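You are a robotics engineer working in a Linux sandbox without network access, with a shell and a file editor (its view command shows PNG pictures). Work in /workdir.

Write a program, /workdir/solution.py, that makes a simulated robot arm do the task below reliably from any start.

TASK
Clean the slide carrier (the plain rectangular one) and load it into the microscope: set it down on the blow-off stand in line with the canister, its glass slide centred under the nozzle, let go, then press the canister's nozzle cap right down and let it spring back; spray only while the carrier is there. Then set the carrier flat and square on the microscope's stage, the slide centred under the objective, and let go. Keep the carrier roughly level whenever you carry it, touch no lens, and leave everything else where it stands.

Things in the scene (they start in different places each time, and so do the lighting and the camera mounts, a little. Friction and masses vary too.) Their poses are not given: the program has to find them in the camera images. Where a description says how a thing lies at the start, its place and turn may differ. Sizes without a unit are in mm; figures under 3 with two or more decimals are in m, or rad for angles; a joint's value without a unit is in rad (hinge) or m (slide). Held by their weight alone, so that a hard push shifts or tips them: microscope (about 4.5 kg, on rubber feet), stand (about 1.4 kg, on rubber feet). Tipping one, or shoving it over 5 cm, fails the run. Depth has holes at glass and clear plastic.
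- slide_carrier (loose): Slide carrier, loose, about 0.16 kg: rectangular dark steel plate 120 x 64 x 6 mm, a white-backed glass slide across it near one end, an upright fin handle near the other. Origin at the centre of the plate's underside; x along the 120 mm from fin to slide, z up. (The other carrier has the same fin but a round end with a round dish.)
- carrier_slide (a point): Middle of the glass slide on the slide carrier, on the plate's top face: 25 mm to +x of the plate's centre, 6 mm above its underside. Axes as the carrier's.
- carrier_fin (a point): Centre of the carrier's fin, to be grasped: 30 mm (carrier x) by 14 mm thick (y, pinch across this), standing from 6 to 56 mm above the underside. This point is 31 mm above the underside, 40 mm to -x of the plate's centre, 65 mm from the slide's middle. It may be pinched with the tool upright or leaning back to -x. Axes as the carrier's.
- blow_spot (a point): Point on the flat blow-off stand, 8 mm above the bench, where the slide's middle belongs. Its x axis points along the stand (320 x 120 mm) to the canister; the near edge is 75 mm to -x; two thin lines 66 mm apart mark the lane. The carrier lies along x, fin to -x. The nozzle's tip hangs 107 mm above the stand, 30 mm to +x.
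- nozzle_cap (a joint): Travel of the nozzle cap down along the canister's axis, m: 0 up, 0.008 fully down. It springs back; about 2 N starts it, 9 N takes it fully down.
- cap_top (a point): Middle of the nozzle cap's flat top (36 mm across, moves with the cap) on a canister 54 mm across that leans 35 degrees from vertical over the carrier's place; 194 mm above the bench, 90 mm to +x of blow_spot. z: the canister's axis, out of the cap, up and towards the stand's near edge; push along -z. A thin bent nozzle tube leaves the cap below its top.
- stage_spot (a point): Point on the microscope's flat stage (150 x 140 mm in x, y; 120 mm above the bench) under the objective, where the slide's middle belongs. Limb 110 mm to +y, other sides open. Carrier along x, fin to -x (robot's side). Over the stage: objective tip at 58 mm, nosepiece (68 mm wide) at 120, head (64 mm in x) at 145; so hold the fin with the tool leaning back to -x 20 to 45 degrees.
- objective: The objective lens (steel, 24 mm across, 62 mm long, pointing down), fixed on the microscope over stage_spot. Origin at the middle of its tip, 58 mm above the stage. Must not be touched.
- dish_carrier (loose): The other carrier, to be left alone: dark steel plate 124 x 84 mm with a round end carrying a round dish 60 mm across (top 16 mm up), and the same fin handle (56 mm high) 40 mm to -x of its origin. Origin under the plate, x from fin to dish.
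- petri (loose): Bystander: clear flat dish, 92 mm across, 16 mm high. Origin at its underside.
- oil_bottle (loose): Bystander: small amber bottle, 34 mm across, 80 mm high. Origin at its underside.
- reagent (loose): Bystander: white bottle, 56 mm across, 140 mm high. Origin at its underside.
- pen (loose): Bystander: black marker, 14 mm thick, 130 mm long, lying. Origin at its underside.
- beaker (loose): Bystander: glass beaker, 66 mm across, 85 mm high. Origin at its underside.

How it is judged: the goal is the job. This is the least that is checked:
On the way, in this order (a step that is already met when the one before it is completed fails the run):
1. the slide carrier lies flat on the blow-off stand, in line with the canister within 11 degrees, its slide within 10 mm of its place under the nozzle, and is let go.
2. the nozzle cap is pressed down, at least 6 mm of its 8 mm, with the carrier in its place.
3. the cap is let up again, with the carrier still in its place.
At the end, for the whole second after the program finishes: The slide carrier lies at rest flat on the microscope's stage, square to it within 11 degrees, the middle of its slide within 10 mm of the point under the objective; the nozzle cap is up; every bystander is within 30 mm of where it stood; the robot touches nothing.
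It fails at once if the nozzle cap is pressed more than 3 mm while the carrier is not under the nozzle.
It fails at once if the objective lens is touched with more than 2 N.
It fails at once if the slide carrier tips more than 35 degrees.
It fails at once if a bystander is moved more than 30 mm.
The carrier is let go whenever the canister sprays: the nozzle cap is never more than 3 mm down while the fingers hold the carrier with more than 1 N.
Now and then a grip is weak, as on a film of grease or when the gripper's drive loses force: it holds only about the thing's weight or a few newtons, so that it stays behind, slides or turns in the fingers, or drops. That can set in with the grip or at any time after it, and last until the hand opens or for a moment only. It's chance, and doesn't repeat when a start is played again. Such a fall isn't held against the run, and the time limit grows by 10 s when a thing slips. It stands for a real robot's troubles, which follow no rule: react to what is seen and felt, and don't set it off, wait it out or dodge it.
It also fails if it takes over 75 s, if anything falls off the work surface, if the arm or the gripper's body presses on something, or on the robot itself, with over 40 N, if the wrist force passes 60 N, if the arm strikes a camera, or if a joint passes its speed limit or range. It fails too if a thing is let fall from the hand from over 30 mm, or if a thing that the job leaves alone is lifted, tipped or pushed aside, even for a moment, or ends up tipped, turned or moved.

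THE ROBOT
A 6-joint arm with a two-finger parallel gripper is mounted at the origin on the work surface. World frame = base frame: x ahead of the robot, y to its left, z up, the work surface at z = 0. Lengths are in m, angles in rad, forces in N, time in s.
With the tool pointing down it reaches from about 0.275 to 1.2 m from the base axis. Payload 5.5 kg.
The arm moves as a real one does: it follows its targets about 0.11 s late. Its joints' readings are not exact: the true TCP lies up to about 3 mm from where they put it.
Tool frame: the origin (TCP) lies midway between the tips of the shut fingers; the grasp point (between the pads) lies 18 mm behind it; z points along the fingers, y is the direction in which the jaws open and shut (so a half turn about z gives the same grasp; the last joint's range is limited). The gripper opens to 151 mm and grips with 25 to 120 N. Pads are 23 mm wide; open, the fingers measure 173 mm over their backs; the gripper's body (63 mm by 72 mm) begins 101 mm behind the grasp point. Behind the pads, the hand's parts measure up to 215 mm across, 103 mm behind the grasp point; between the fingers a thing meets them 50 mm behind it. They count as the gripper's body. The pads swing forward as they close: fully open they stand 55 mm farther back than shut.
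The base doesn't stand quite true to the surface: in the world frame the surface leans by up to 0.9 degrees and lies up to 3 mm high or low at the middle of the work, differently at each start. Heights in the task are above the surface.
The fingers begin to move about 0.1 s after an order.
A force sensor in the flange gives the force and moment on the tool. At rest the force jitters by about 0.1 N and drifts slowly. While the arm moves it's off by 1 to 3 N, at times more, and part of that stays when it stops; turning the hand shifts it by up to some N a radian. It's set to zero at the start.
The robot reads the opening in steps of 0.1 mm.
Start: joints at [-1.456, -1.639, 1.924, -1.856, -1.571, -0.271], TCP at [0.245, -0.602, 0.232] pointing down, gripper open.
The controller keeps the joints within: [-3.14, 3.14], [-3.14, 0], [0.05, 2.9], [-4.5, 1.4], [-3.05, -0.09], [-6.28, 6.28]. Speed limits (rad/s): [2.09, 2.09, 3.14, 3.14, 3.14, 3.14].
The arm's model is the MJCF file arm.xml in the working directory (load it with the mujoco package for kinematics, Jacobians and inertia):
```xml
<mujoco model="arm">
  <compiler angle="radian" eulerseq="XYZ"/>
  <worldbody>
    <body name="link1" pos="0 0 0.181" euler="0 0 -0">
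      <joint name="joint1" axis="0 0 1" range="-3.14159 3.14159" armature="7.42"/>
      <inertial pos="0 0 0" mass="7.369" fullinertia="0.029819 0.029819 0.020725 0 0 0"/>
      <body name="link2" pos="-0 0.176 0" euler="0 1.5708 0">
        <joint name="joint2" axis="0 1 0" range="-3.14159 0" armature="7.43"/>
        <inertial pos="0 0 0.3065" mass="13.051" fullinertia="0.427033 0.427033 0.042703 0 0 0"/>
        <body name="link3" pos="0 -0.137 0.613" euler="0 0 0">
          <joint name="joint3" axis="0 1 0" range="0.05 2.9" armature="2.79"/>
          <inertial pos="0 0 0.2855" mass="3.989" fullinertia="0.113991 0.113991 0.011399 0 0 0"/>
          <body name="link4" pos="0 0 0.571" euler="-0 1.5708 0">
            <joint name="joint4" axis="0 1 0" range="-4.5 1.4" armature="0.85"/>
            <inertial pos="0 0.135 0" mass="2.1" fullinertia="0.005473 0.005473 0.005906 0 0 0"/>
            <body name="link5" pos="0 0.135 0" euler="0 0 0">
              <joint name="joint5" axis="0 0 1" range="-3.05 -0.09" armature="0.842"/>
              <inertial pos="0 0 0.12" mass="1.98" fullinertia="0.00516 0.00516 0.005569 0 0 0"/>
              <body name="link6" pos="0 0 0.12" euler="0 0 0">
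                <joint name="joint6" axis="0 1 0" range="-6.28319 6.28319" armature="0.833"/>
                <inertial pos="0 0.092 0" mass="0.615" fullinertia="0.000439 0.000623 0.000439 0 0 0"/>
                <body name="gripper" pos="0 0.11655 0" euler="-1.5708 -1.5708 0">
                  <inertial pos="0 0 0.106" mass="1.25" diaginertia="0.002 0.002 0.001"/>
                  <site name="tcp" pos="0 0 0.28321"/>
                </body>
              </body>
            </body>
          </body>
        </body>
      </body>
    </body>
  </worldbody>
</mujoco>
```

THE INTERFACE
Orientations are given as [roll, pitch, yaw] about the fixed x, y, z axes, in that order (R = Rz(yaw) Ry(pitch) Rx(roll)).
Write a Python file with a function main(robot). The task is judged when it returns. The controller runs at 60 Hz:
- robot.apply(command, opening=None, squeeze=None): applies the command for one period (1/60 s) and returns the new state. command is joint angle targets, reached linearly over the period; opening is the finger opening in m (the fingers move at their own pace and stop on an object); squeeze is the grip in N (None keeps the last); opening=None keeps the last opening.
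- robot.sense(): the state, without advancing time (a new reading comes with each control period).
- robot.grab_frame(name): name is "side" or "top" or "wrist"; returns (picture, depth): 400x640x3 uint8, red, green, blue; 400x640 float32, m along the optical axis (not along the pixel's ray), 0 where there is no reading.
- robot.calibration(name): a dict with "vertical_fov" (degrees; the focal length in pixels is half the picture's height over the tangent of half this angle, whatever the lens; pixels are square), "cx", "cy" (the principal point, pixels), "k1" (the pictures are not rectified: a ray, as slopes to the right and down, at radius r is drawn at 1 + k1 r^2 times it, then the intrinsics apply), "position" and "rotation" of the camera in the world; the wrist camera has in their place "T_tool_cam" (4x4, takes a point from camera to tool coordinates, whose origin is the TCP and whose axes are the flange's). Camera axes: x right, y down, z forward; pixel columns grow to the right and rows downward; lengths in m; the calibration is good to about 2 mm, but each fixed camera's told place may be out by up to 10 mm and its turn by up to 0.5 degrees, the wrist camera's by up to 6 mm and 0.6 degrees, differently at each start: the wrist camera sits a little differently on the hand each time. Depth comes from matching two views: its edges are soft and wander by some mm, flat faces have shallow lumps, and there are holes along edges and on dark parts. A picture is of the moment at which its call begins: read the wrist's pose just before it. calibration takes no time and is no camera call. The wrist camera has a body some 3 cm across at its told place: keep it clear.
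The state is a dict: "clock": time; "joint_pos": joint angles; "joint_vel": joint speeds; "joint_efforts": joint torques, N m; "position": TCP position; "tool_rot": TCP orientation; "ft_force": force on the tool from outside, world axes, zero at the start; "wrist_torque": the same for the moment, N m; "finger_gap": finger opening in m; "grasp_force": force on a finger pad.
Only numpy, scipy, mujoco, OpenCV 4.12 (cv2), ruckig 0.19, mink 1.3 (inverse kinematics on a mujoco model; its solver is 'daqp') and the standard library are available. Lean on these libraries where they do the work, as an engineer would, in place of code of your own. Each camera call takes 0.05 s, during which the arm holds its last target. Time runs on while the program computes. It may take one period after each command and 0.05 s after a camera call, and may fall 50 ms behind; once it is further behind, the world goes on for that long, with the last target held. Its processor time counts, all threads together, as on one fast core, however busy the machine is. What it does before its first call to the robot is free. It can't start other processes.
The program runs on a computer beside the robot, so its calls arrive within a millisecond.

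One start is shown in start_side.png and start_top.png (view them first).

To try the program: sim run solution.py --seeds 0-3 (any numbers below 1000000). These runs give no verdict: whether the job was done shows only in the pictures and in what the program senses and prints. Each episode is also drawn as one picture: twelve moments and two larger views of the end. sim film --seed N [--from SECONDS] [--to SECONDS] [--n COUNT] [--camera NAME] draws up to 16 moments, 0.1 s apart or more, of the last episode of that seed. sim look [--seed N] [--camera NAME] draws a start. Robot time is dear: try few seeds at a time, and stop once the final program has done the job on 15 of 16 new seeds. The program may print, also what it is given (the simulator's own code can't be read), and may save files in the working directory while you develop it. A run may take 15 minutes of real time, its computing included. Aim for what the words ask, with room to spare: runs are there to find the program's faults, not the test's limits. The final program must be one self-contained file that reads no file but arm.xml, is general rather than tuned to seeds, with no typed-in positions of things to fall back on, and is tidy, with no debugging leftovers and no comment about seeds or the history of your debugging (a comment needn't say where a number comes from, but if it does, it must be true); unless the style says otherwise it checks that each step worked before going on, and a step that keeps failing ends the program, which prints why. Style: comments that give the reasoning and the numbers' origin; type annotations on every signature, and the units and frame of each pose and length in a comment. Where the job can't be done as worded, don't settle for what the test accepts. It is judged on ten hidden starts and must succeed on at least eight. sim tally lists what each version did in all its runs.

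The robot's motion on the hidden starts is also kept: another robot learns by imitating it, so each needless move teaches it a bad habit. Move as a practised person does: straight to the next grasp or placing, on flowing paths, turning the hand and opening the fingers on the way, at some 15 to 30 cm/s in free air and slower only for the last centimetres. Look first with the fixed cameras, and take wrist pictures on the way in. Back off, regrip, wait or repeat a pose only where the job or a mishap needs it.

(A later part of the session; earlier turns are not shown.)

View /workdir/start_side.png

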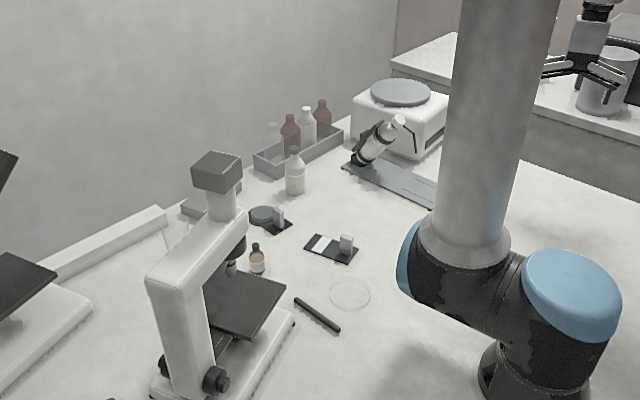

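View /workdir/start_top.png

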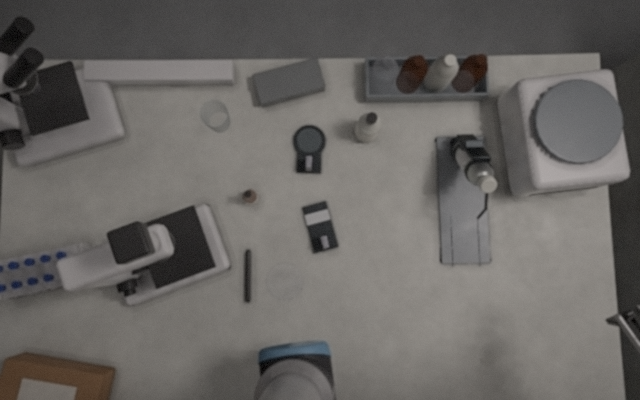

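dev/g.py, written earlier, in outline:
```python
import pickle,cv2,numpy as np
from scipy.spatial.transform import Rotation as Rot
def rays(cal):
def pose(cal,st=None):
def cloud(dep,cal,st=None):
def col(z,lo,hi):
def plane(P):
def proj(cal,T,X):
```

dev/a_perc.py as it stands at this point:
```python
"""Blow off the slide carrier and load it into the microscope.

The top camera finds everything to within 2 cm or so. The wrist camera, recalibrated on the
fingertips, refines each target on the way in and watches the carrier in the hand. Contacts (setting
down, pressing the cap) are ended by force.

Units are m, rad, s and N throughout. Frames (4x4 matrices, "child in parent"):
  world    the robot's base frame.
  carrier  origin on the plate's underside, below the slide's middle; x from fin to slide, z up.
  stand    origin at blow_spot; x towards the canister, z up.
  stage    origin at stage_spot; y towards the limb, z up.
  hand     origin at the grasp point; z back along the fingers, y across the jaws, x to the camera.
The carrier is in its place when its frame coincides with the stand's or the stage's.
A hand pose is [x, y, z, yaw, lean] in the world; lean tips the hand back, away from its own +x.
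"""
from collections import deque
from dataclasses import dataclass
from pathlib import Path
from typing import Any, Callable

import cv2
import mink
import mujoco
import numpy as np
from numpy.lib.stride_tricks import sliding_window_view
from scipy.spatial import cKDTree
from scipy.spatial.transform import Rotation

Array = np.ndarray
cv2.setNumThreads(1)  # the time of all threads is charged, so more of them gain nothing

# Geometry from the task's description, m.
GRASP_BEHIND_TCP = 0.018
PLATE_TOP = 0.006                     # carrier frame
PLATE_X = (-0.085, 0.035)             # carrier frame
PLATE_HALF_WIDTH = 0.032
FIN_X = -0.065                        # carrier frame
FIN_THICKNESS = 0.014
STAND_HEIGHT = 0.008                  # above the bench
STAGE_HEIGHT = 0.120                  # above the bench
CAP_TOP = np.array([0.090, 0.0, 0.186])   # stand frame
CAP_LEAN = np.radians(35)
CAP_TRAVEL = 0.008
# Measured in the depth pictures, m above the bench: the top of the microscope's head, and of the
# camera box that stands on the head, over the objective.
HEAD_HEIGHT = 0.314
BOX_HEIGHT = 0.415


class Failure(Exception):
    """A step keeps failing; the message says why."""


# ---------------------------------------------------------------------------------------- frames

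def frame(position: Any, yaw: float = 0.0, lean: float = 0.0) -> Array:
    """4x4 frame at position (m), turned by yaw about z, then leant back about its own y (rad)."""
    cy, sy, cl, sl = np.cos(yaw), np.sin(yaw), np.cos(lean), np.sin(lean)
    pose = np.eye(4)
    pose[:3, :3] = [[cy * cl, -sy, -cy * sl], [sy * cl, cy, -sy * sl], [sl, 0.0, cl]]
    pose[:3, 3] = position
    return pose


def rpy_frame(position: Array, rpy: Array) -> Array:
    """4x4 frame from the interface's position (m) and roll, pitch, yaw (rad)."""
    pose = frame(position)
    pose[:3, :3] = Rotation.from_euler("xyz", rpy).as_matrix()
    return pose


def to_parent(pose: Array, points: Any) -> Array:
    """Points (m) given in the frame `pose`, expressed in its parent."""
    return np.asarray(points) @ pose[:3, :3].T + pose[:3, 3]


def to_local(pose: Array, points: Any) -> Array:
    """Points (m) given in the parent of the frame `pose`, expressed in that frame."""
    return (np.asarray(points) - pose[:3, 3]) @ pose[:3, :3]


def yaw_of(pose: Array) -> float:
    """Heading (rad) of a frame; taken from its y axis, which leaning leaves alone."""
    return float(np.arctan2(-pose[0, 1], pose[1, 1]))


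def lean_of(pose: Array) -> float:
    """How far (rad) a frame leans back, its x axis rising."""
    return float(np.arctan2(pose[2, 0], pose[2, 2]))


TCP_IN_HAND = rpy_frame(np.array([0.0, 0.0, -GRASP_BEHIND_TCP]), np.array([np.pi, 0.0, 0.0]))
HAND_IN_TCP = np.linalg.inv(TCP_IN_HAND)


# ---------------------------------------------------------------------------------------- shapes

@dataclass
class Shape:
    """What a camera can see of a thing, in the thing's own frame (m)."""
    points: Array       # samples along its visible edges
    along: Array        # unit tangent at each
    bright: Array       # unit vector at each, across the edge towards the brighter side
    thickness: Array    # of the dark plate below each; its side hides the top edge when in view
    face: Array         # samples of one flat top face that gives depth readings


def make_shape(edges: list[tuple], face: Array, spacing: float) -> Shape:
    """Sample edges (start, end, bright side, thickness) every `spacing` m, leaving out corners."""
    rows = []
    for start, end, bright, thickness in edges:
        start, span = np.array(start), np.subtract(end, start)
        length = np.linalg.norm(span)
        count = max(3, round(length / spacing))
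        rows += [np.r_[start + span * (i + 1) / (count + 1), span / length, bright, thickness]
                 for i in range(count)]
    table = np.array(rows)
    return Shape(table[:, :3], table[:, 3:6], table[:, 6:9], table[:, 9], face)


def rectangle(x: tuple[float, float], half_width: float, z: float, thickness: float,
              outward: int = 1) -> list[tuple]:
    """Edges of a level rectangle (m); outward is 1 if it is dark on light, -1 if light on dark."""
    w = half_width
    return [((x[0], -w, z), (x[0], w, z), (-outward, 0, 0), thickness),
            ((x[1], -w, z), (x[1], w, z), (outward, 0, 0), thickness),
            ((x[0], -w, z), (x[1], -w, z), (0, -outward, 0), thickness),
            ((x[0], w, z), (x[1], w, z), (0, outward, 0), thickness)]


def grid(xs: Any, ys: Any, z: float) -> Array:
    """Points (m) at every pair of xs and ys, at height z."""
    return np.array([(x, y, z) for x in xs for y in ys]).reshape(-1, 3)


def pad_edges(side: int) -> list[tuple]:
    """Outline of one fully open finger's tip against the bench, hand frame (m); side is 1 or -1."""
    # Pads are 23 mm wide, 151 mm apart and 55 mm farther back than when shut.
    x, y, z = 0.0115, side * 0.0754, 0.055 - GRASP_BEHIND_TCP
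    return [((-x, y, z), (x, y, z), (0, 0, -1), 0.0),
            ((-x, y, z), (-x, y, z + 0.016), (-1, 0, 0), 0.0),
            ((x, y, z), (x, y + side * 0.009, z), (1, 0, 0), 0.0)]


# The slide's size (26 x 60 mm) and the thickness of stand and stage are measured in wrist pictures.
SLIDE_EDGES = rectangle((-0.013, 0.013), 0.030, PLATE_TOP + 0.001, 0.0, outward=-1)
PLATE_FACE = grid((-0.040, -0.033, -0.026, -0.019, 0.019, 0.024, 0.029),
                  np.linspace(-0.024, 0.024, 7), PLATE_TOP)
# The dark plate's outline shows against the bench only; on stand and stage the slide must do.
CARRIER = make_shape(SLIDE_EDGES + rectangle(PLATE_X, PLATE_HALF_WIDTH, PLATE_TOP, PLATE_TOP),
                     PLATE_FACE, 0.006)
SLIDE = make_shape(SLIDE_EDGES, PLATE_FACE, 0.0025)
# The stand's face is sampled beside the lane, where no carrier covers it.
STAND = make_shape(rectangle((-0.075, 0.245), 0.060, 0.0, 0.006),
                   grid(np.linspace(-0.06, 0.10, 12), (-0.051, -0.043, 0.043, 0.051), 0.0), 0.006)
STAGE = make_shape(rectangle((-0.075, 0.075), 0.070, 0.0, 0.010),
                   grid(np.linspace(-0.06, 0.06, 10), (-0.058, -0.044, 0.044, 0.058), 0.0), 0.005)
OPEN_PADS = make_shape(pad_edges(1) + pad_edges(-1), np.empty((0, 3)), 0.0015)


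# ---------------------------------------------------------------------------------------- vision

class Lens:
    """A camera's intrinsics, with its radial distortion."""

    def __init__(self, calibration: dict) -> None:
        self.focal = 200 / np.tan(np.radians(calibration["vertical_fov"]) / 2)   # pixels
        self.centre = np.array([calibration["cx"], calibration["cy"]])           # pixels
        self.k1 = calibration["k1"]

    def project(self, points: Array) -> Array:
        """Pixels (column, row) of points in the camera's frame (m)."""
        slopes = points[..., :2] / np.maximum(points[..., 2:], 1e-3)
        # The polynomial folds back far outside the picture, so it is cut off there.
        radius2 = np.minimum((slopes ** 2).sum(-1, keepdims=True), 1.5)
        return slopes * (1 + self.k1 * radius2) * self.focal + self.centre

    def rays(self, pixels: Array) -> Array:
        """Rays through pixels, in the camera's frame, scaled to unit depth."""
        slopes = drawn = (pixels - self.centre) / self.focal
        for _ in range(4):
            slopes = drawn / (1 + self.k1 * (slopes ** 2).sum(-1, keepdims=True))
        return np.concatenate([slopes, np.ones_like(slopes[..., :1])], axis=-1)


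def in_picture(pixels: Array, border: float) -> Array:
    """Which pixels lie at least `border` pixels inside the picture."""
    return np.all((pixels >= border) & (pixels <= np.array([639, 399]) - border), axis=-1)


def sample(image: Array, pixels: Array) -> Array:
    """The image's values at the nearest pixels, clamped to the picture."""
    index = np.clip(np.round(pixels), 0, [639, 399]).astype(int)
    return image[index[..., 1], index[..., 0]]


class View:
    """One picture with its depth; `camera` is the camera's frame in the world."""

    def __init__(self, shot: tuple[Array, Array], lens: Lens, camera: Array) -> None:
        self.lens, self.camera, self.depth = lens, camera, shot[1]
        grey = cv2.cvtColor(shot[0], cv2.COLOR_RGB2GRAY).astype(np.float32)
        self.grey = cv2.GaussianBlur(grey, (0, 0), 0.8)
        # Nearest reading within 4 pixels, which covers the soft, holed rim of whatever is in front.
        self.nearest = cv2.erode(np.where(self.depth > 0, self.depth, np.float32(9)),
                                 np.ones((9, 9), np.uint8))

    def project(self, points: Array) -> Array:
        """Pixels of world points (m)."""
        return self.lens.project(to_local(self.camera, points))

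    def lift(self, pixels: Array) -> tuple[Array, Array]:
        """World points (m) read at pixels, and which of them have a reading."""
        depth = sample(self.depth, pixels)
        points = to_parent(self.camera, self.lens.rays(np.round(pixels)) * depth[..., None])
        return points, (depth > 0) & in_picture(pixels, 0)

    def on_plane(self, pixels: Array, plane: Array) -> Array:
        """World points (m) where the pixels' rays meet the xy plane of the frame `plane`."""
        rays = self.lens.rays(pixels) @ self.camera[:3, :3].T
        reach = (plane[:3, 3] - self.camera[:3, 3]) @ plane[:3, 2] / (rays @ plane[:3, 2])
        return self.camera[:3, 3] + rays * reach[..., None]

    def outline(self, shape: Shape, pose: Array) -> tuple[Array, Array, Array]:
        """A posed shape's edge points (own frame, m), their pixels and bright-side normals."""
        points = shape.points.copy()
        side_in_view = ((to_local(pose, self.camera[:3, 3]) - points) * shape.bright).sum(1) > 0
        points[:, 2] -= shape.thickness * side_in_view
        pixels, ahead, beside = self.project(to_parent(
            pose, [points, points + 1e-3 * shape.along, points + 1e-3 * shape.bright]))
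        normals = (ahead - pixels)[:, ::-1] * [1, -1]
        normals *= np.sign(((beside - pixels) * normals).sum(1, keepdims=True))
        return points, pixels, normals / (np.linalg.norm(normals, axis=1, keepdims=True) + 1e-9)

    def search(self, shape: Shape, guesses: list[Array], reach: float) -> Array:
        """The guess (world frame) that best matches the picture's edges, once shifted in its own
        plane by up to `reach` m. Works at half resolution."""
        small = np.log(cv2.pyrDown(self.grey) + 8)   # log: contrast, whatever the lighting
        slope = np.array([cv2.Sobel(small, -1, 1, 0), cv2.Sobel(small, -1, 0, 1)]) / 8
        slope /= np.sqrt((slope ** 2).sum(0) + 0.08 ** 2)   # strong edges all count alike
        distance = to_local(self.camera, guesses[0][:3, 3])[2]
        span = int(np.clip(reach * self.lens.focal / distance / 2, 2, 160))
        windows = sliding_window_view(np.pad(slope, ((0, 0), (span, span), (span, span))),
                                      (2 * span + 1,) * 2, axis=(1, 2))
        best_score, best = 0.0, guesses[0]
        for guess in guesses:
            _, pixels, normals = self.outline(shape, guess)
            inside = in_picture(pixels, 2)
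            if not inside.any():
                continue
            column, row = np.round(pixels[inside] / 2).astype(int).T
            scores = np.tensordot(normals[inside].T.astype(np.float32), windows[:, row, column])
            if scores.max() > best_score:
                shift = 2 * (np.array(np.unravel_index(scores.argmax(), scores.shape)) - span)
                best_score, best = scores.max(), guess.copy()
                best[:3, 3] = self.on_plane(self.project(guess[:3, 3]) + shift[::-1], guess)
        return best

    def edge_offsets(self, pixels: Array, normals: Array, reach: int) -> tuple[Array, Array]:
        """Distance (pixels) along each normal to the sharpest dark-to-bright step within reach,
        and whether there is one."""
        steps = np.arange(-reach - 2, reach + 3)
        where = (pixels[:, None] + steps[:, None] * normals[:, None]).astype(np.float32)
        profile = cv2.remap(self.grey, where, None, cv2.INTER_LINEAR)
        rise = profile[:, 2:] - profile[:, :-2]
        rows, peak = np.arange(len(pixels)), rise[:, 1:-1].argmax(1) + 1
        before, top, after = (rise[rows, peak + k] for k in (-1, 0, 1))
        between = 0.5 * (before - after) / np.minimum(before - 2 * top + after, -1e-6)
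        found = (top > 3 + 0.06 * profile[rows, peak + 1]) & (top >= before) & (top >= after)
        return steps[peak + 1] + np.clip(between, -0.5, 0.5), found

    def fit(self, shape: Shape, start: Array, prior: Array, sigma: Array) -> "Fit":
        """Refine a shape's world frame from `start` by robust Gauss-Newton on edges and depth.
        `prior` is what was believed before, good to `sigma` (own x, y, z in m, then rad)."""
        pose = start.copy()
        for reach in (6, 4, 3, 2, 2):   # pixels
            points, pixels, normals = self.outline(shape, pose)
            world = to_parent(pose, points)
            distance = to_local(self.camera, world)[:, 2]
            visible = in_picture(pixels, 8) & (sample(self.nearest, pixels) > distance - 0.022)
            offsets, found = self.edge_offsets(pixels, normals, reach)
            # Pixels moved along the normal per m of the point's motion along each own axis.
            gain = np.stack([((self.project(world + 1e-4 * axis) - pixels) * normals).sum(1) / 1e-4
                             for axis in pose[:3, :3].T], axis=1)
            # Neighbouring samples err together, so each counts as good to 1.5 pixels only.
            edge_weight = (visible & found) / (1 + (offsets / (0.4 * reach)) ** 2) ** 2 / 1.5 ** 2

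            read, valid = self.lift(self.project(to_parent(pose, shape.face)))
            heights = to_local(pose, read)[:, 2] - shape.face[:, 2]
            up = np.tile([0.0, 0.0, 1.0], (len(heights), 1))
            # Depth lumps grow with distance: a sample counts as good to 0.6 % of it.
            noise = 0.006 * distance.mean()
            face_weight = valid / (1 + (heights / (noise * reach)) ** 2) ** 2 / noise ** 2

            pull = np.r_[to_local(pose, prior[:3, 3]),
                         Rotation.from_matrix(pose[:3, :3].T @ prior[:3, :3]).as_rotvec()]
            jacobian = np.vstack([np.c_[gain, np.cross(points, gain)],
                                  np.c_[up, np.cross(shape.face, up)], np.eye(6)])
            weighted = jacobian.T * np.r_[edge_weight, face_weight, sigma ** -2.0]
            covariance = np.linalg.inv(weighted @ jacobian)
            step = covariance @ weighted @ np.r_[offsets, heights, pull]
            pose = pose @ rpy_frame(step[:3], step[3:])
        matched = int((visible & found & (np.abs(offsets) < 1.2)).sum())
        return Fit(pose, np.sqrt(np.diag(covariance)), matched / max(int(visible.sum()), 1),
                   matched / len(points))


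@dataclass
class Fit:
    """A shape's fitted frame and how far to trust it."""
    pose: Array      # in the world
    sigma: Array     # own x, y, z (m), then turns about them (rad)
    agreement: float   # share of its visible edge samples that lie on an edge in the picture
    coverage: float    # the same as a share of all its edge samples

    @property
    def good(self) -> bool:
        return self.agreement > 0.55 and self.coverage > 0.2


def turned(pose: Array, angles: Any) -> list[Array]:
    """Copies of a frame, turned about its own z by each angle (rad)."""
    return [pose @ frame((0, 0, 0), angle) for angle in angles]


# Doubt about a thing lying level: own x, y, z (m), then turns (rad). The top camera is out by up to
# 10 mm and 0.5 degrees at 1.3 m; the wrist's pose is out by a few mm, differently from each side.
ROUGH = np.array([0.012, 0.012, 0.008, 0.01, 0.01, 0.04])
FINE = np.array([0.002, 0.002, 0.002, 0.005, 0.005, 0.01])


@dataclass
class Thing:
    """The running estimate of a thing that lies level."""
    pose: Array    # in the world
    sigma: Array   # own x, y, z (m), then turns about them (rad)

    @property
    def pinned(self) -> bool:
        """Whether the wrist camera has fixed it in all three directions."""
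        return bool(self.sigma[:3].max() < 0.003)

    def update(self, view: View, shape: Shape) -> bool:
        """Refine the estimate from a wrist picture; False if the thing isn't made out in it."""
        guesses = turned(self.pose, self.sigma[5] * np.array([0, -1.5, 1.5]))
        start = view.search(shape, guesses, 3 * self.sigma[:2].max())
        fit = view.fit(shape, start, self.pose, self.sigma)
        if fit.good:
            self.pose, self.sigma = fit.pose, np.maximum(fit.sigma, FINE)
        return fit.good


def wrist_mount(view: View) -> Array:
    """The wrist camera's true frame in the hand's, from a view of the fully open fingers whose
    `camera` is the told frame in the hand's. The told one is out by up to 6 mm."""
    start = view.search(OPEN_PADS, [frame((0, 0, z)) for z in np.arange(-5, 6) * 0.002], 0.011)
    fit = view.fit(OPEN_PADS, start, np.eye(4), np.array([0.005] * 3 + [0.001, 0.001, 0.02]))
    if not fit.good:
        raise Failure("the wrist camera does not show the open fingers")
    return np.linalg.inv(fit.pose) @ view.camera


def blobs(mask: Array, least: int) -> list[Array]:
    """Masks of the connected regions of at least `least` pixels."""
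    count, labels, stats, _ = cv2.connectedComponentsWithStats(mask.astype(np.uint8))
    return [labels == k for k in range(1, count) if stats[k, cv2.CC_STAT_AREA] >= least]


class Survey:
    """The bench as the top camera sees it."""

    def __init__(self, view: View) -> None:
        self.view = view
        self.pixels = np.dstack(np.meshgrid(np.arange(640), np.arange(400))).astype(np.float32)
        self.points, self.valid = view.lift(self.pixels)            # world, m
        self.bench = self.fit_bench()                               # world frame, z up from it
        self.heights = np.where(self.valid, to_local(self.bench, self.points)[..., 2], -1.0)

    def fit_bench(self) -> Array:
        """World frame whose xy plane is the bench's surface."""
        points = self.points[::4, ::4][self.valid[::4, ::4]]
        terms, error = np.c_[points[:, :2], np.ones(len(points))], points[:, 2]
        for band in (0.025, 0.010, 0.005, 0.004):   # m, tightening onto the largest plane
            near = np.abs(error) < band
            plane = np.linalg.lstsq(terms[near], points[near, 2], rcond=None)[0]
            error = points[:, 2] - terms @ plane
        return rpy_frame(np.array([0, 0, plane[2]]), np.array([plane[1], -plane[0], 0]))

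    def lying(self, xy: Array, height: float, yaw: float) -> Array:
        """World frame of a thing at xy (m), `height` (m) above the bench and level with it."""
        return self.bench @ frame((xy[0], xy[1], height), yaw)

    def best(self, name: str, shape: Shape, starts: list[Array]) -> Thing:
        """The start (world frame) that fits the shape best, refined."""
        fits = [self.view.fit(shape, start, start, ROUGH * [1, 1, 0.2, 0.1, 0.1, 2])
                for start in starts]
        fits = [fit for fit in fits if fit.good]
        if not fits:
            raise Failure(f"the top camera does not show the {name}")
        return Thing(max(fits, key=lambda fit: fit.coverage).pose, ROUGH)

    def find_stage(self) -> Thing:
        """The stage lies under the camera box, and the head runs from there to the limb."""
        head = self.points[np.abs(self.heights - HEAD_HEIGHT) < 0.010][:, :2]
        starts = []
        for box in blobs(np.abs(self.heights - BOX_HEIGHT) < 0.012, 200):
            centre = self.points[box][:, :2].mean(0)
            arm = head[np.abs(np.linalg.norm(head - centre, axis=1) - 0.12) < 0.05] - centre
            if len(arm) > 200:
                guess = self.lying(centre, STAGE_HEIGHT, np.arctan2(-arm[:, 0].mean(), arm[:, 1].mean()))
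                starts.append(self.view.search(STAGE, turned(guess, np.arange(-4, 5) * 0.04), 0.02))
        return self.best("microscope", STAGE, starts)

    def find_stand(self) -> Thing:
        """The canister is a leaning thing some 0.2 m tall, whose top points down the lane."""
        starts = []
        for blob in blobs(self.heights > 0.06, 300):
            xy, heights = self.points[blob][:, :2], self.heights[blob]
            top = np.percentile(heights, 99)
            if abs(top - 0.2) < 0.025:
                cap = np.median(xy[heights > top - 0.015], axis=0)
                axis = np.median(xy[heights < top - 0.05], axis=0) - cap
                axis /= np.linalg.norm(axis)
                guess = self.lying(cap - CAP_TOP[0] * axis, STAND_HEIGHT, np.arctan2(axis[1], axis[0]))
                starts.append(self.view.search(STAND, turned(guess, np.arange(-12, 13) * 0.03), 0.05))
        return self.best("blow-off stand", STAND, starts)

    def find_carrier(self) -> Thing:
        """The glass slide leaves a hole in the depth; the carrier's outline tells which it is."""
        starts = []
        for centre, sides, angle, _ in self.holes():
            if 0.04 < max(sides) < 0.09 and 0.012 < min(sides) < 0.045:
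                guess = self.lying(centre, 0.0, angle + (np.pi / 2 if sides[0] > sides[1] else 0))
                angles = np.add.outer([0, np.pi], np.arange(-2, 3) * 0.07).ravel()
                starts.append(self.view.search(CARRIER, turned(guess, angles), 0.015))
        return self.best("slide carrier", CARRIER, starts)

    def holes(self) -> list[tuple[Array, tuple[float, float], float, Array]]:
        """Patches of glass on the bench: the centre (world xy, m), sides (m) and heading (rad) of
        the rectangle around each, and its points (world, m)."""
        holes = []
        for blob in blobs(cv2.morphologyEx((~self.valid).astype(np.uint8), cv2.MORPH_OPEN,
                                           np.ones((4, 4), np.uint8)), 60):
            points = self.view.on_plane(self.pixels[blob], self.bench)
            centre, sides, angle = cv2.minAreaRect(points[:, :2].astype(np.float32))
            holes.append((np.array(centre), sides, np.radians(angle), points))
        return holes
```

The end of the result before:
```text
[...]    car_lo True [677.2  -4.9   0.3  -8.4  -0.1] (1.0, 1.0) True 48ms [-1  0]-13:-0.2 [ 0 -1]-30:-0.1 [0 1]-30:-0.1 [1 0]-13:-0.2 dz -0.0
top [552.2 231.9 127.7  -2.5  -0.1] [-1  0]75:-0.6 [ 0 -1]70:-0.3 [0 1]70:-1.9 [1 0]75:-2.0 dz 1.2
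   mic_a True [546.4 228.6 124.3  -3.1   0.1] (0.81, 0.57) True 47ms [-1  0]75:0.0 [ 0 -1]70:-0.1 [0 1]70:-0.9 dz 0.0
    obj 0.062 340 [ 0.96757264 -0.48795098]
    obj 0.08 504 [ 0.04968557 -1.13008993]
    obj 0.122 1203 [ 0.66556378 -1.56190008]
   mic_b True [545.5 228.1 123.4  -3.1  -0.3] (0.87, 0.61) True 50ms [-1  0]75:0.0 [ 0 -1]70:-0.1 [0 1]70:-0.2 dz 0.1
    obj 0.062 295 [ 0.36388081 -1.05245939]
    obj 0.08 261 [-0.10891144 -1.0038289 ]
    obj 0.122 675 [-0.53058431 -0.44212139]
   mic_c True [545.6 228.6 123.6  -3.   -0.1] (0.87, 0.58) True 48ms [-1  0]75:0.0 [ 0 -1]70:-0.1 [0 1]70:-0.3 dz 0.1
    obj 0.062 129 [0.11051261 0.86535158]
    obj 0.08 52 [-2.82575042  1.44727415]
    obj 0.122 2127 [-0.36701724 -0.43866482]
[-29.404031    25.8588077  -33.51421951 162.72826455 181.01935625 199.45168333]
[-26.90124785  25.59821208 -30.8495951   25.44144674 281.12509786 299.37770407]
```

```bash
cd /workdir; cat > dev/v7.py <<'E'
from g import *
import glob
d=pickle.load(open(sorted(glob.glob('data/ex*'))[1],'rb'))
ims=[cv2.resize(d['fr'][k][2][0][a:a+260,b:b+260,::-1],None,fx=3,fy=3,interpolation=cv2.INTER_CUBIC) for k,a,b in [(2,0,200),(3,0,200),(4,0,200),(9,0,160)]]
t=cv2.resize(d['top'][0][140:300,380:540,::-1],(780,780),interpolation=cv2.INTER_CUBIC)
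z=cv2.resize(col(cloud(d['fr'][2][2][1],d['wcal'],d['fr'][2][1])[:260,200:460,2],-.01,.02),None,fx=3,fy=3)
cv2.imwrite('pics/b.png',np.vstack([np.hstack(ims[:2]+[z]),np.hstack(ims[2:]+[t])]))
E
python dev/v7.py
```

View /workdir/pics/b.png

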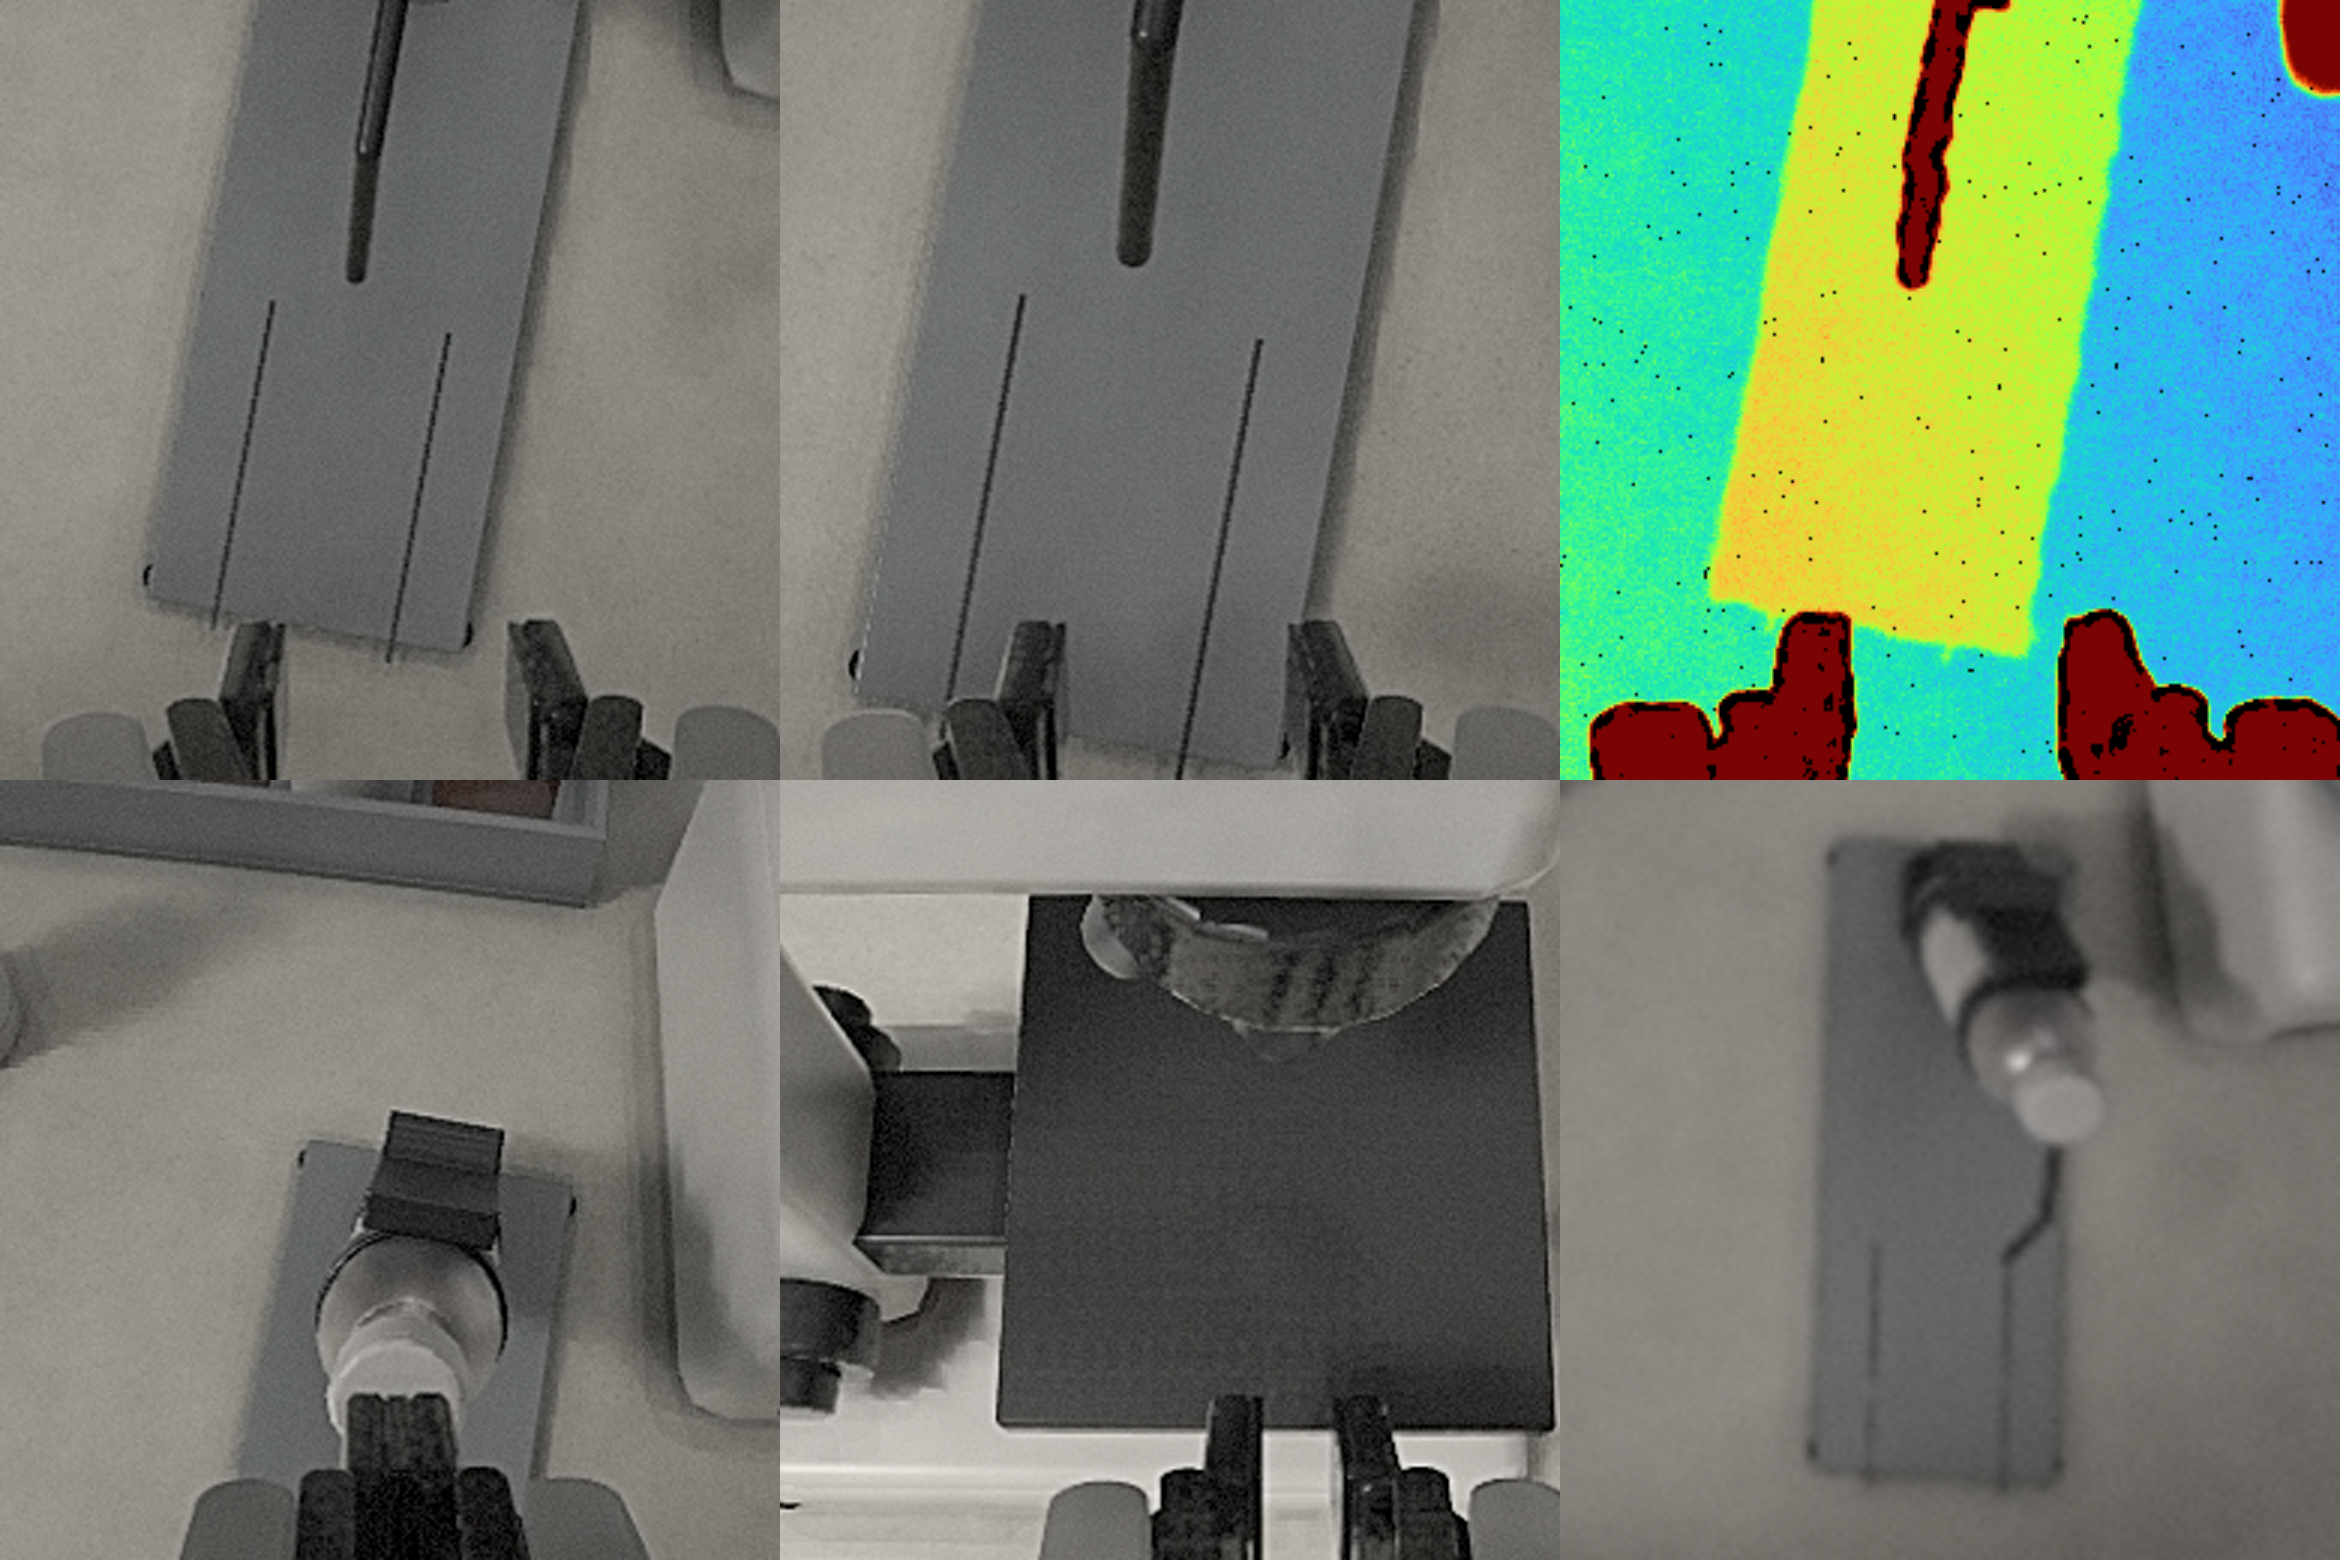

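```bash
cd /workdir; python - <<'E'
s=open('dev/a_perc.py').read()
def rep(a,b):
    global s
    assert s.count(a)==1,a
    s=s.replace(a,b)
rep('from collections import deque\n','import copy\nfrom collections import deque\n')
rep('from scipy.spatial import cKDTree\n','')
rep('''        self.k1 = calibration["k1"]
''','''        self.k1 = calibration["k1"]
        self.all_rays = self.rays(PIXELS).astype(np.float32)
''')
rep('''class Lens:''','''PIXELS = np.dstack(np.meshgrid(np.arange(640), np.arange(400))).astype(np.float32)


class Lens:''')
rep('''        depth = sample(self.depth, pixels)
        points = to_parent(self.camera, self.lens.rays(np.round(pixels)) * depth[..., None])
        return points, (depth > 0) & in_picture(pixels, 0)
''','''        depth = sample(self.depth, pixels)
        points = to_parent(self.camera, sample(self.lens.all_rays, pixels) * depth[..., None])
        return points, (depth > 0) & in_picture(pixels, 0)

    def relief(self, plane: Array, keep: float = 0.0) -> "View":
        """The same view drawn from depth, which shadows and glare don't touch: darker is higher
        above the xy plane of the world frame `plane`, glass is white. `keep` mixes the picture in."""
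        depth = cv2.medianBlur(self.depth, 5)
        climb = cv2.transform(self.lens.all_rays, (plane[:3, 2] @ self.camera[:3, :3])[None])
        height = depth * climb + np.float32(to_local(plane, self.camera[:3, 3])[2])
        # 5 grey levels a mm make the stand's 8 mm step as strong as a clear edge in the picture.
        drawn = np.where(depth > 0, 110 - 5000 * np.clip(height, -0.025, 0.020), 235)
        other = copy.copy(self)
        other.grey = cv2.GaussianBlur(drawn, (0, 0), 0.8) + np.float32(keep) * self.grey
        return other
''')
rep('np.tensordot(normals[inside].T.astype(np.float32), windows[:, row, column])','np.einsum("nk,knij->ij", normals[inside].astype(np.float32), windows[:, row, column])')
rep('for reach in (6, 4, 3, 2, 2):','for reach in (6, 4, 3, 3):')
rep('np.abs(offsets) < 1.2','np.abs(offsets) < 2')
rep('''        guesses = turned(self.pose, self.sigma[5] * np.array([0, -1.5, 1.5]))
        start = view.search(shape, guesses, 3 * self.sigma[:2].max())
        fit = view.fit(shape, start, self.pose, self.sigma)
        if fit.good:
            self.pose, self.sigma = fit.pose, np.maximum(fit.sigma, FINE)
        return fit.good
''','''        guesses = turned(self.pose, self.sigma[5] * np.array([0, -1.2, 1.2]))
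        for by_depth in (shape.shadowed, not shape.shadowed):
            drawn = view.relief(self.pose) if by_depth else view
            start = drawn.search(shape, guesses, 3 * self.sigma[:2].max())
            fit = drawn.fit(shape, view.settle(shape, start), self.pose, self.sigma)
            if fit.good:
                self.pose, self.sigma = fit.pose, np.maximum(fit.sigma, FINE)
                return True
        return False
''')
rep('''    def edge_offsets(''','''    def settle(self, shape: Shape, pose: Array) -> Array:
        """The world frame slid along its line of sight to the height at which its face is read."""
        read, valid = self.lift(self.project(to_parent(pose, shape.face)))
        heights = (to_local(pose, read)[:, 2] - shape.face[:, 2])[valid]
        heights = heights[np.abs(heights) < 0.025]
        if len(heights) < 5:
            return pose
        settled = pose @ frame((0, 0, np.median(heights)))
        settled[:3, 3] = self.on_plane(self.project(pose[:3, 3]), settled)
        return settled

    def edge_offsets(''')
rep('''    face: Array         # samples of one flat top face that gives depth readings
''','''    face: Array         # samples of one flat top face that gives depth readings
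    shadowed: bool      # its own shadow looks like it, so depth shows its edges better
''')
rep('face: Array, spacing: float) -> Shape:','face: Array, spacing: float, shadowed: bool = False) -> Shape:')
rep('table[:, 9], face)','table[:, 9], face, shadowed)')
rep('''0.060, 0.0, 0.006),
                   grid(np.linspace(-0.06, 0.10, 12), (-0.051, -0.043, 0.043, 0.051), 0.0), 0.006)''','''0.060, 0.0, 0.004),
                   grid(np.linspace(-0.06, 0.10, 12), (-0.051, -0.043, 0.043, 0.051), 0.0), 0.006,
                   shadowed=True)''')
rep('0.070, 0.0, 0.010)','0.070, 0.0, 0.007)')
rep('''        self.pixels = np.dstack(np.meshgrid(np.arange(640), np.arange(400))).astype(np.float32)
        self.points, self.valid = view.lift(self.pixels) ''','''        self.points, self.valid = view.lift(PIXELS)      ''')
rep('self.pixels[blob]','PIXELS[blob]')
rep('''    def best(self, name: str, shape: Shape, starts: list[Array]) -> Thing:
        """The start (world frame) that fits the shape best, refined."""
        fits = [self.view.fit(''','''    @staticmethod
    def best(name: str, view: View, shape: Shape, starts: list[Array]) -> Thing:
        """The start (world frame) that fits the shape best, refined."""
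        fits = [view.fit(''')
rep('fits = [fit for fit in fits if fit.good]','fits = [fit for fit in fits if fit.coverage > 0.3]   # wrong things reach 0.25 at most')
rep('self.best("microscope", ','self.best("microscope", self.view, ')
rep('self.best("slide carrier", ','self.best("slide carrier", self.view, ')
rep('self.best("blow-off stand", ','self.best("blow-off stand", view, ')
rep('''down the lane."""
        starts = []''','''down the lane."""
        view, starts = self.view.relief(self.bench, keep=1.0), []''')
rep('self.view.search(STAND','view.search(STAND')
open('dev/a_perc.py','w').write(s)
E
export OPENBLAS_NUM_THREADS=1; python dev/t2.py | grep -v obj | cut -c1-170; python dev/t1.py | grep -v mount| cut -c1-220
```

```text
stand side [0]
top [ 436.1 -229.9    1.8  -10.6   -0.9] [-1  0]75:1.1 [ 0 -1]60:1.5 [0 1]60:1.3 [1 0]245:2.5 dz 0.3
   stand_hi True [ 440.8 -246.     8.2  -11.4   -1.1] (0.98, 0.58) True 13ms [-1  0]75:0.9 [ 0 -1]60:1.2 [0 1]60:0.1 dz 0.2
   stand_lo True [ 441.7 -246.2    8.1  -11.4   -1. ] (0.99, 0.45) True 13ms [-1  0]75:-0.0 [ 0 -1]60:0.3 [0 1]60:-0.3 dz 0.1
   car_hi True [ 438.6 -243.3    9.3  -11.8   -1. ] (0.99, 0.45) True 13ms [ 0 -1]60:0.3 [0 1]60:0.7 [1 0]245:1.7 dz 0.5
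   cap True [ 442.8 -242.4    7.7  -11.6   -0.9] (1.0, 0.38) True 12ms [ 0 -1]60:1.7 [0 1]60:-0.1 [1 0]245:0.6 dz 308.8
    cap [ 4.02430566 -0.55435149  0.23169233] [-10.50041174 -15.42941291  -4.65298665  18.02645918  14.26596374   2.16207881]
top [ 603.6 -109.5   -8.6    5.7   -0.8] [-1  0]-13:-0.7 [-1  0]85:-0.2 [ 0 -1]-30:1.4 [ 0 -1]32:0.1 [0 1]-30:2.2 [0 1]32:-0.0 [1 0]-13:-1.0 [1 0]35:0.1 dz -0.6
   car_hi True [ 608.9 -126.1   -1.8    5.2   -0.7] (0.9, 0.9) True 8ms [-1  0]-13:0.1 [-1  0]85:-0.0 [ 0 -1]-30:0.2 [ 0 -1]32:0.2 [0 1]-30:0.2 [0 1]32:-0.0 [1 0]-13:-0.2
   car_lo True [ 609.6 -126.2   -1.8    5.2   -0.9] (1.0, 0.94) True 9ms [-1  0]-13:0.0 [-1  0]85:-0.1 [ 0 -1]-30:0.1 [ 0 -1]32:0.0 [0 1]-30:0.1 [0 1]32:0.0 [1 0]-13:-0.1
   cap True [ 610.  -124.6   -1.2    5.2   -0.8] (1.0, 0.96) True 9ms [-1  0]-13:-0.0 [-1  0]85:-0.5 [ 0 -1]-30:0.3 [ 0 -1]32:0.1 [0 1]-30:0.3 [0 1]32:-0.1 [1 0]-13:-0.2 
   mic_a True [ 605.3 -126.3   -4.1    5.4   -1. ] (1.0, 0.91) True 9ms [-1  0]-13:-0.0 [-1  0]85:-0.3 [ 0 -1]-30:-0.4 [ 0 -1]32:-0.2 [0 1]-30:0.7 [0 1]32:-0.2 [1 0]-13:-
top [ 603.6 -109.5   -8.6    5.7   -0.8] [-1  0]-13:-0.7 [ 0 -1]-30:1.5 [0 1]-30:2.2 [1 0]-13:-1.0 dz -0.6
   car_hi True [ 608.7 -126.1   -1.8    5.2   -0.8] (1.0, 1.0) True 8ms [-1  0]-13:-0.0 [ 0 -1]-30:0.2 [0 1]-30:0.2 [1 0]-13:-0.0 dz 0.1
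   car_lo True [ 609.5 -126.2   -1.9    5.2   -1.1] (1.0, 1.0) True 9ms [-1  0]-13:-0.1 [ 0 -1]-30:0.1 [0 1]-30:0.1 [1 0]-13:-0.1 dz 0.1
top [492.1 241.6 115.8  27.2  -0.5] [-1  0]75:-0.3 [ 0 -1]70:-0.2 [0 1]70:-1.1 [1 0]75:-1.8 dz 1.7
   mic_a True [498.7 224.9 119.3  26.3  -0.7] (0.91, 0.64) True 9ms [-1  0]75:0.0 [ 0 -1]70:-0.6 [0 1]70:-0.9 dz 0.4
   mic_b True [497.7 224.5 119.   26.4  -0.7] (0.88, 0.59) True 9ms [-1  0]75:0.0 [ 0 -1]70:-0.4 [0 1]70:-0.9 dz 0.1
   mic_c True [498.6 225.2 119.1  26.4  -1.1] (0.88, 0.64) True 9ms [-1  0]75:-0.1 [ 0 -1]70:-0.5 [0 1]70:-0.7 [1 0]75:-0.6 dz 0.3
[-31.04340729  25.99003878 -31.05480632 162.39546947 180.96785015 199.33030069]
[-30.82505786  23.66083251 -28.16036545  26.05663068 280.9859793  299.1574343 ]
stand side [0]
top [ 441.5 -376.2   10.4   -3.3   -0.1] [-1  0]75:1.6 [ 0 -1]60:5.5 [0 1]60:1.4 [1 0]245:5.7 dz 0.4
   stand_hi True [ 438.  -380.4    3.9   -3.9   -0.5] (0.98, 0.61) True 13ms [-1  0]75:3.4 [ 0 -1]60:3.3 [0 1]60:0.4 dz 0.0
   stand_lo True [ 439.4 -381.1    4.7   -4.5   -0.5] (1.0, 0.47) True 13ms [ 0 -1]60:1.9 [0 1]60:-0.0 dz 0.1
   car_hi True [ 435.4 -376.6    1.3   -4.4   -0.2] (0.98, 0.39) True 21ms [0 1]60:0.0 [1 0]245:0.1 dz -0.1
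   cap True [ 438.4 -375.1    4.5   -4.5   -0.2] (0.98, 0.36) True 16ms [ 0 -1]60:2.8 [0 1]60:2.2 [1 0]245:2.0 dz 308.7
    cap [11.70151491 -0.83801584 -1.33623331] [  0.96452259 -18.03757626  -5.60389866  19.03114702  12.96363041   3.4382938 ]
top [682.7  -2.7   5.2  -8.   -0.2] [-1  0]-13:-1.0 [-1  0]85:-0.7 [ 0 -1]-30:0.5 [ 0 -1]32:0.0 [0 1]-30:1.6 [0 1]32:-0.1 [1 0]-13:-1.2 [1 0]35:-0.3 dz -0.1
   car_hi True [677.   -4.2  -0.2  -8.5  -0.1] (0.99, 0.94) True 8ms [-1  0]-13:-0.3 [-1  0]85:0.3 [ 0 -1]-30:0.0 [ 0 -1]32:0.1 [0 1]-30:0.1 [0 1]32:-0.0 [1 0]-13:-0.1 [1
   car_lo True [677.1  -4.9   0.2  -8.5  -0.1] (1.0, 0.87) True 9ms [-1  0]-13:-0.2 [-1  0]85:0.2 [ 0 -1]-30:-0.1 [ 0 -1]32:0.1 [0 1]-30:-0.1 [0 1]32:0.1 [1 0]-13:-0.2 [1
   cap True [679.9  -0.2   2.4  -8.4  -0.4] (0.94, 0.84) True 8ms [-1  0]-13:-0.3 [-1  0]85:-0.1 [ 0 -1]-30:-0.0 [ 0 -1]32:-0.0 [0 1]-30:-0.7 [0 1]32:0.3 [1 0]-13:-0.3 [1
   mic_a True [676.4  -6.4  -1.6  -8.3  -0.3] (1.0, 0.6) True 8ms [-1  0]85:-0.1 [ 0 -1]32:0.1 [0 1]-30:0.1 [0 1]32:0.0 [1 0]-13:-0.2 dz 0.7
top [682.7  -2.7   5.2  -8.   -0.2] [-1  0]-13:-1.0 [ 0 -1]-30:0.4 [0 1]-30:1.9 [1 0]-13:-1.2 dz -0.1
   car_hi True [677.1  -4.2  -0.2  -8.4  -0.1] (1.0, 1.0) True 8ms [-1  0]-13:-0.2 [ 0 -1]-30:0.1 [0 1]-30:0.0 [1 0]-13:-0.2 dz 0.0
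   car_lo True [677.1  -4.9   0.2  -8.4  -0.1] (1.0, 1.0) True 8ms [-1  0]-13:-0.2 [ 0 -1]-30:-0.1 [0 1]-30:-0.1 [1 0]-13:-0.2 dz -0.1
top [551.8 231.4 127.5  -2.5  -0.1] [-1  0]75:-0.9 [ 0 -1]70:-0.4 [0 1]70:-1.1 [1 0]75:-1.7 dz 1.4
   mic_a True [545.7 228.1 124.2  -3.1   0.1] (0.96, 0.67) True 9ms [-1  0]75:0.0 [ 0 -1]70:-0.2 [0 1]70:-0.7 dz 0.3
   mic_b True [544.8 228.1 123.3  -3.1  -0.1] (0.89, 0.63) True 9ms [-1  0]75:-0.0 [ 0 -1]70:-0.1 [0 1]70:-0.2 dz -0.0
   mic_c True [545.1 228.6 123.6  -3.    0. ] (0.88, 0.59) True 9ms [-1  0]75:0.0 [ 0 -1]70:-0.2 [0 1]70:-0.3 dz 0.1
[-29.09459445  26.17591423 -32.94127606 163.30573187 181.01916367 199.44761985]
[-26.54140011  25.95251116 -30.27942212  26.02132254 281.30186965 299.55454168]
0 find_stage [492.1 241.5 115.9  27.1  -0.5] [(0.99, 0.68)]
0 find_stand [ 436.  -230.1    1.7  -10.6   -0.9] [(1.0, 0.77)]
0 find_carrier [ 603.6 -109.5   -8.5    5.7   -0.8] [(0.14, 0.11), (0.13, 0.11), (0.17, 0.11), (0.12, 0.11), (0.11, 0.06), (0.0, 0.0), (0.1, 0.1), (0.98, 0.9), (0.0, 0.0), (0.0, 0.0), (0.49, 0.24), (0.14, 0.11), (0.18, 0
1 find_stage [551.8 231.5 127.4  -2.5  -0.1] [(1.0, 0.74)]
1 find_stand [ 441.9 -377.1   10.8   -3.    -0.1] [(0.92, 0.62)]
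1 find_carrier [682.7  -2.7   5.6  -8.   -0.2] [(0.0, 0.0), (0.03, 0.01), (0.11, 0.04), (0.06, 0.01), (0.18, 0.18), (0.92, 0.88), (0.0, 0.0), (0.0, 0.0), (0.0, 0.0), (0.17, 0.11)]
2 find_stage [467.6 180.7 126.7   0.2   0.3] [(1.0, 0.81)]
2 find_stand [ 462.3 -327.2    8.6  -17.6    0.1] [(0.0, 0.0), (0.95, 0.66)]
2 find_carrier [ 622.7 -113.3    3.7  -21.9    0.1] [(0.33, 0.01), (0.18, 0.11), (0.16, 0.12), (0.0, 0.0), (0.23, 0.23), (0.0, 0.0), (0.93, 0.9), (0.21, 0.04)]
3 find_stage [551.2 261.2 121.7  15.6   0.7] [(0.96, 0.71)]
3 find_stand [ 427.1 -192.     9.7  -16.2    0.8] [(0.98, 0.8)]
3 find_carrier [706.4 -94.2   5.    0.4   0.8] [(0.03, 0.01), (0.39, 0.33), (0.16, 0.03), (0.92, 0.84), (0.14, 0.08), (0.15, 0.11), (0.16, 0.04), (0.54, 0.08), (0.16, 0.09), (0.0, 0.0)]
4 find_stage [594.8 331.7 119.8   6.1   0. ] [(0.92, 0.66)]
4 find_stand [ 471.6 -161.3    3.5  -19.6   -0.3] [(0.95, 0.82)]
4 find_carrier [593.2 129.   -1.4 -17.7  -0.3] [(0.0, 0.0), (0.0, 0.0), (0.06, 0.06), (0.0, 0.0), (0.98, 0.91), (0.5, 0.24), (0.11, 0.11)]
5 find_stage [587.3 307.9 118.3  -0.8  -0.7] [(1.0, 0.74)]
5 find_stand [ 425.  -328.5    9.   -16.2   -0.6] [(1.0, 0.68)]
5 find_carrier [528.6 116.3  -1.1   8.4  -0.7] [(0.0, 0.0), (0.1, 0.02), (0.0, 0.0), (0.0, 0.0), (0.0, 0.0), (0.0, 0.0), (0.96, 0.9), (0.14, 0.11), (0.5, 0.01)]
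6 find_stage [534.1 237.4 123.7   5.1   0.8] [(0.98, 0.7)]
6 find_stand [ 476.8 -157.1    6.6   -0.7    0.8] [(1.0, 0.82)]
6 find_carrier [549.9  73.4   0.8  -6.1   0.7] [(0.0, 0.0), (0.0, 0.0), (0.33, 0.18), (0.12, 0.11), (0.13, 0.11), (0.0, 0.0), (0.24, 0.24), (0.0, 0.0), (0.0, 0.0), (1.0, 0.93), (0.32, 0.17), (0.68, 0.17), (0.55, 0.07)]
7 find_stage [516.3 282.5 123.1   9.4  -0.5] [(1.0, 0.78)]
7 find_stand [ 481.5 -251.1   13.6  -11.6   -0.5] [(0.98, 0.72)]
7 find_carrier [681.9 -82.4   3.3  14.8  -0.6] [(0.09, 0.09), (0.0, 0.0), (1.0, 0.91), (0.0, 0.0), (0.0, 0.0), (0.33, 0.07)]
8 find_stage [494.3 223.3 116.4  21.4  -0.6] [(0.94, 0.66)]
8 find_stand [ 478.2 -214.3    8.3    1.5   -0.5] [(0.96, 0.79)]
8 find_carrier [728.2 -48.3  -3.1 -38.6  -0.1] [(0.13, 0.11), (0.05, 0.02), (0.16, 0.16), (0.0, 0.0), (1.0, 0.96), (0.41, 0.2), (0.13, 0.11), (0.0, 0.0), (0.47, 0.08)]
9 find_stage [586.2 315.2 124.3  21.8  -0.3] [(0.95, 0.69)]
9 find_stand [ 486.3 -250.4   14.5  -11.6   -0.3] [(1.0, 0.74)]
9 find_carrier [ 691.3 -104.8    6.   -19.3   -0.3] [(0.3, 0.03), (0.44, 0.2), (0.32, 0.12), (0.21, 0.21), (0.06, 0.01), (0.13, 0.13), (0.0, 0.0), (0.98, 0.96), (0.0, 0.0), (0.12, 0.11), (0.18, 0.09)]
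10 find_stage [431.5 279.6 112.4  -1.4   0.1] [(1.0, 0.82)]
10 find_stand [ 397.3 -269.7    4.2  -16.7    0.2] [(0.99, 0.72)]
10 find_carrier [561.1  31.1  -4.9  14.   -0. ] [(0.0, 0.0), (0.06, 0.01), (0.18, 0.11), (0.13, 0.11), (0.13, 0.08), (0.27, 0.14), (0.06, 0.01), (0.0, 0.0), (0.03, 0.03), (0.08, 0.01), (0.0, 0.0), (0.16, 0.1), (0.93, 0.8
11 find_stage [495.4 282.5 126.9   1.8  -0.6] [(1.0, 0.77)]
11 find_stand [ 501.3 -226.7    9.4   -0.5   -0.7] [(1.0, 0.79)]
11 find_carrier [546.7  10.    2.4 -21.3  -0.9] [(0.0, 0.0), (0.0, 0.0), (0.13, 0.04), (0.0, 0.0), (0.0, 0.0), (0.0, 0.0), (0.0, 0.0), (0.0, 0.0), (0.67, 0.09), (0.0, 0.0), (0.97, 0.92), (0.17, 0.04), (0.12, 0.03), (0.27
[-0.66666667  0.33333333  2.83333333  0.08333333  0.        ] [2.37638848 2.20504472 2.50410774 0.29674156 0.        ]
```

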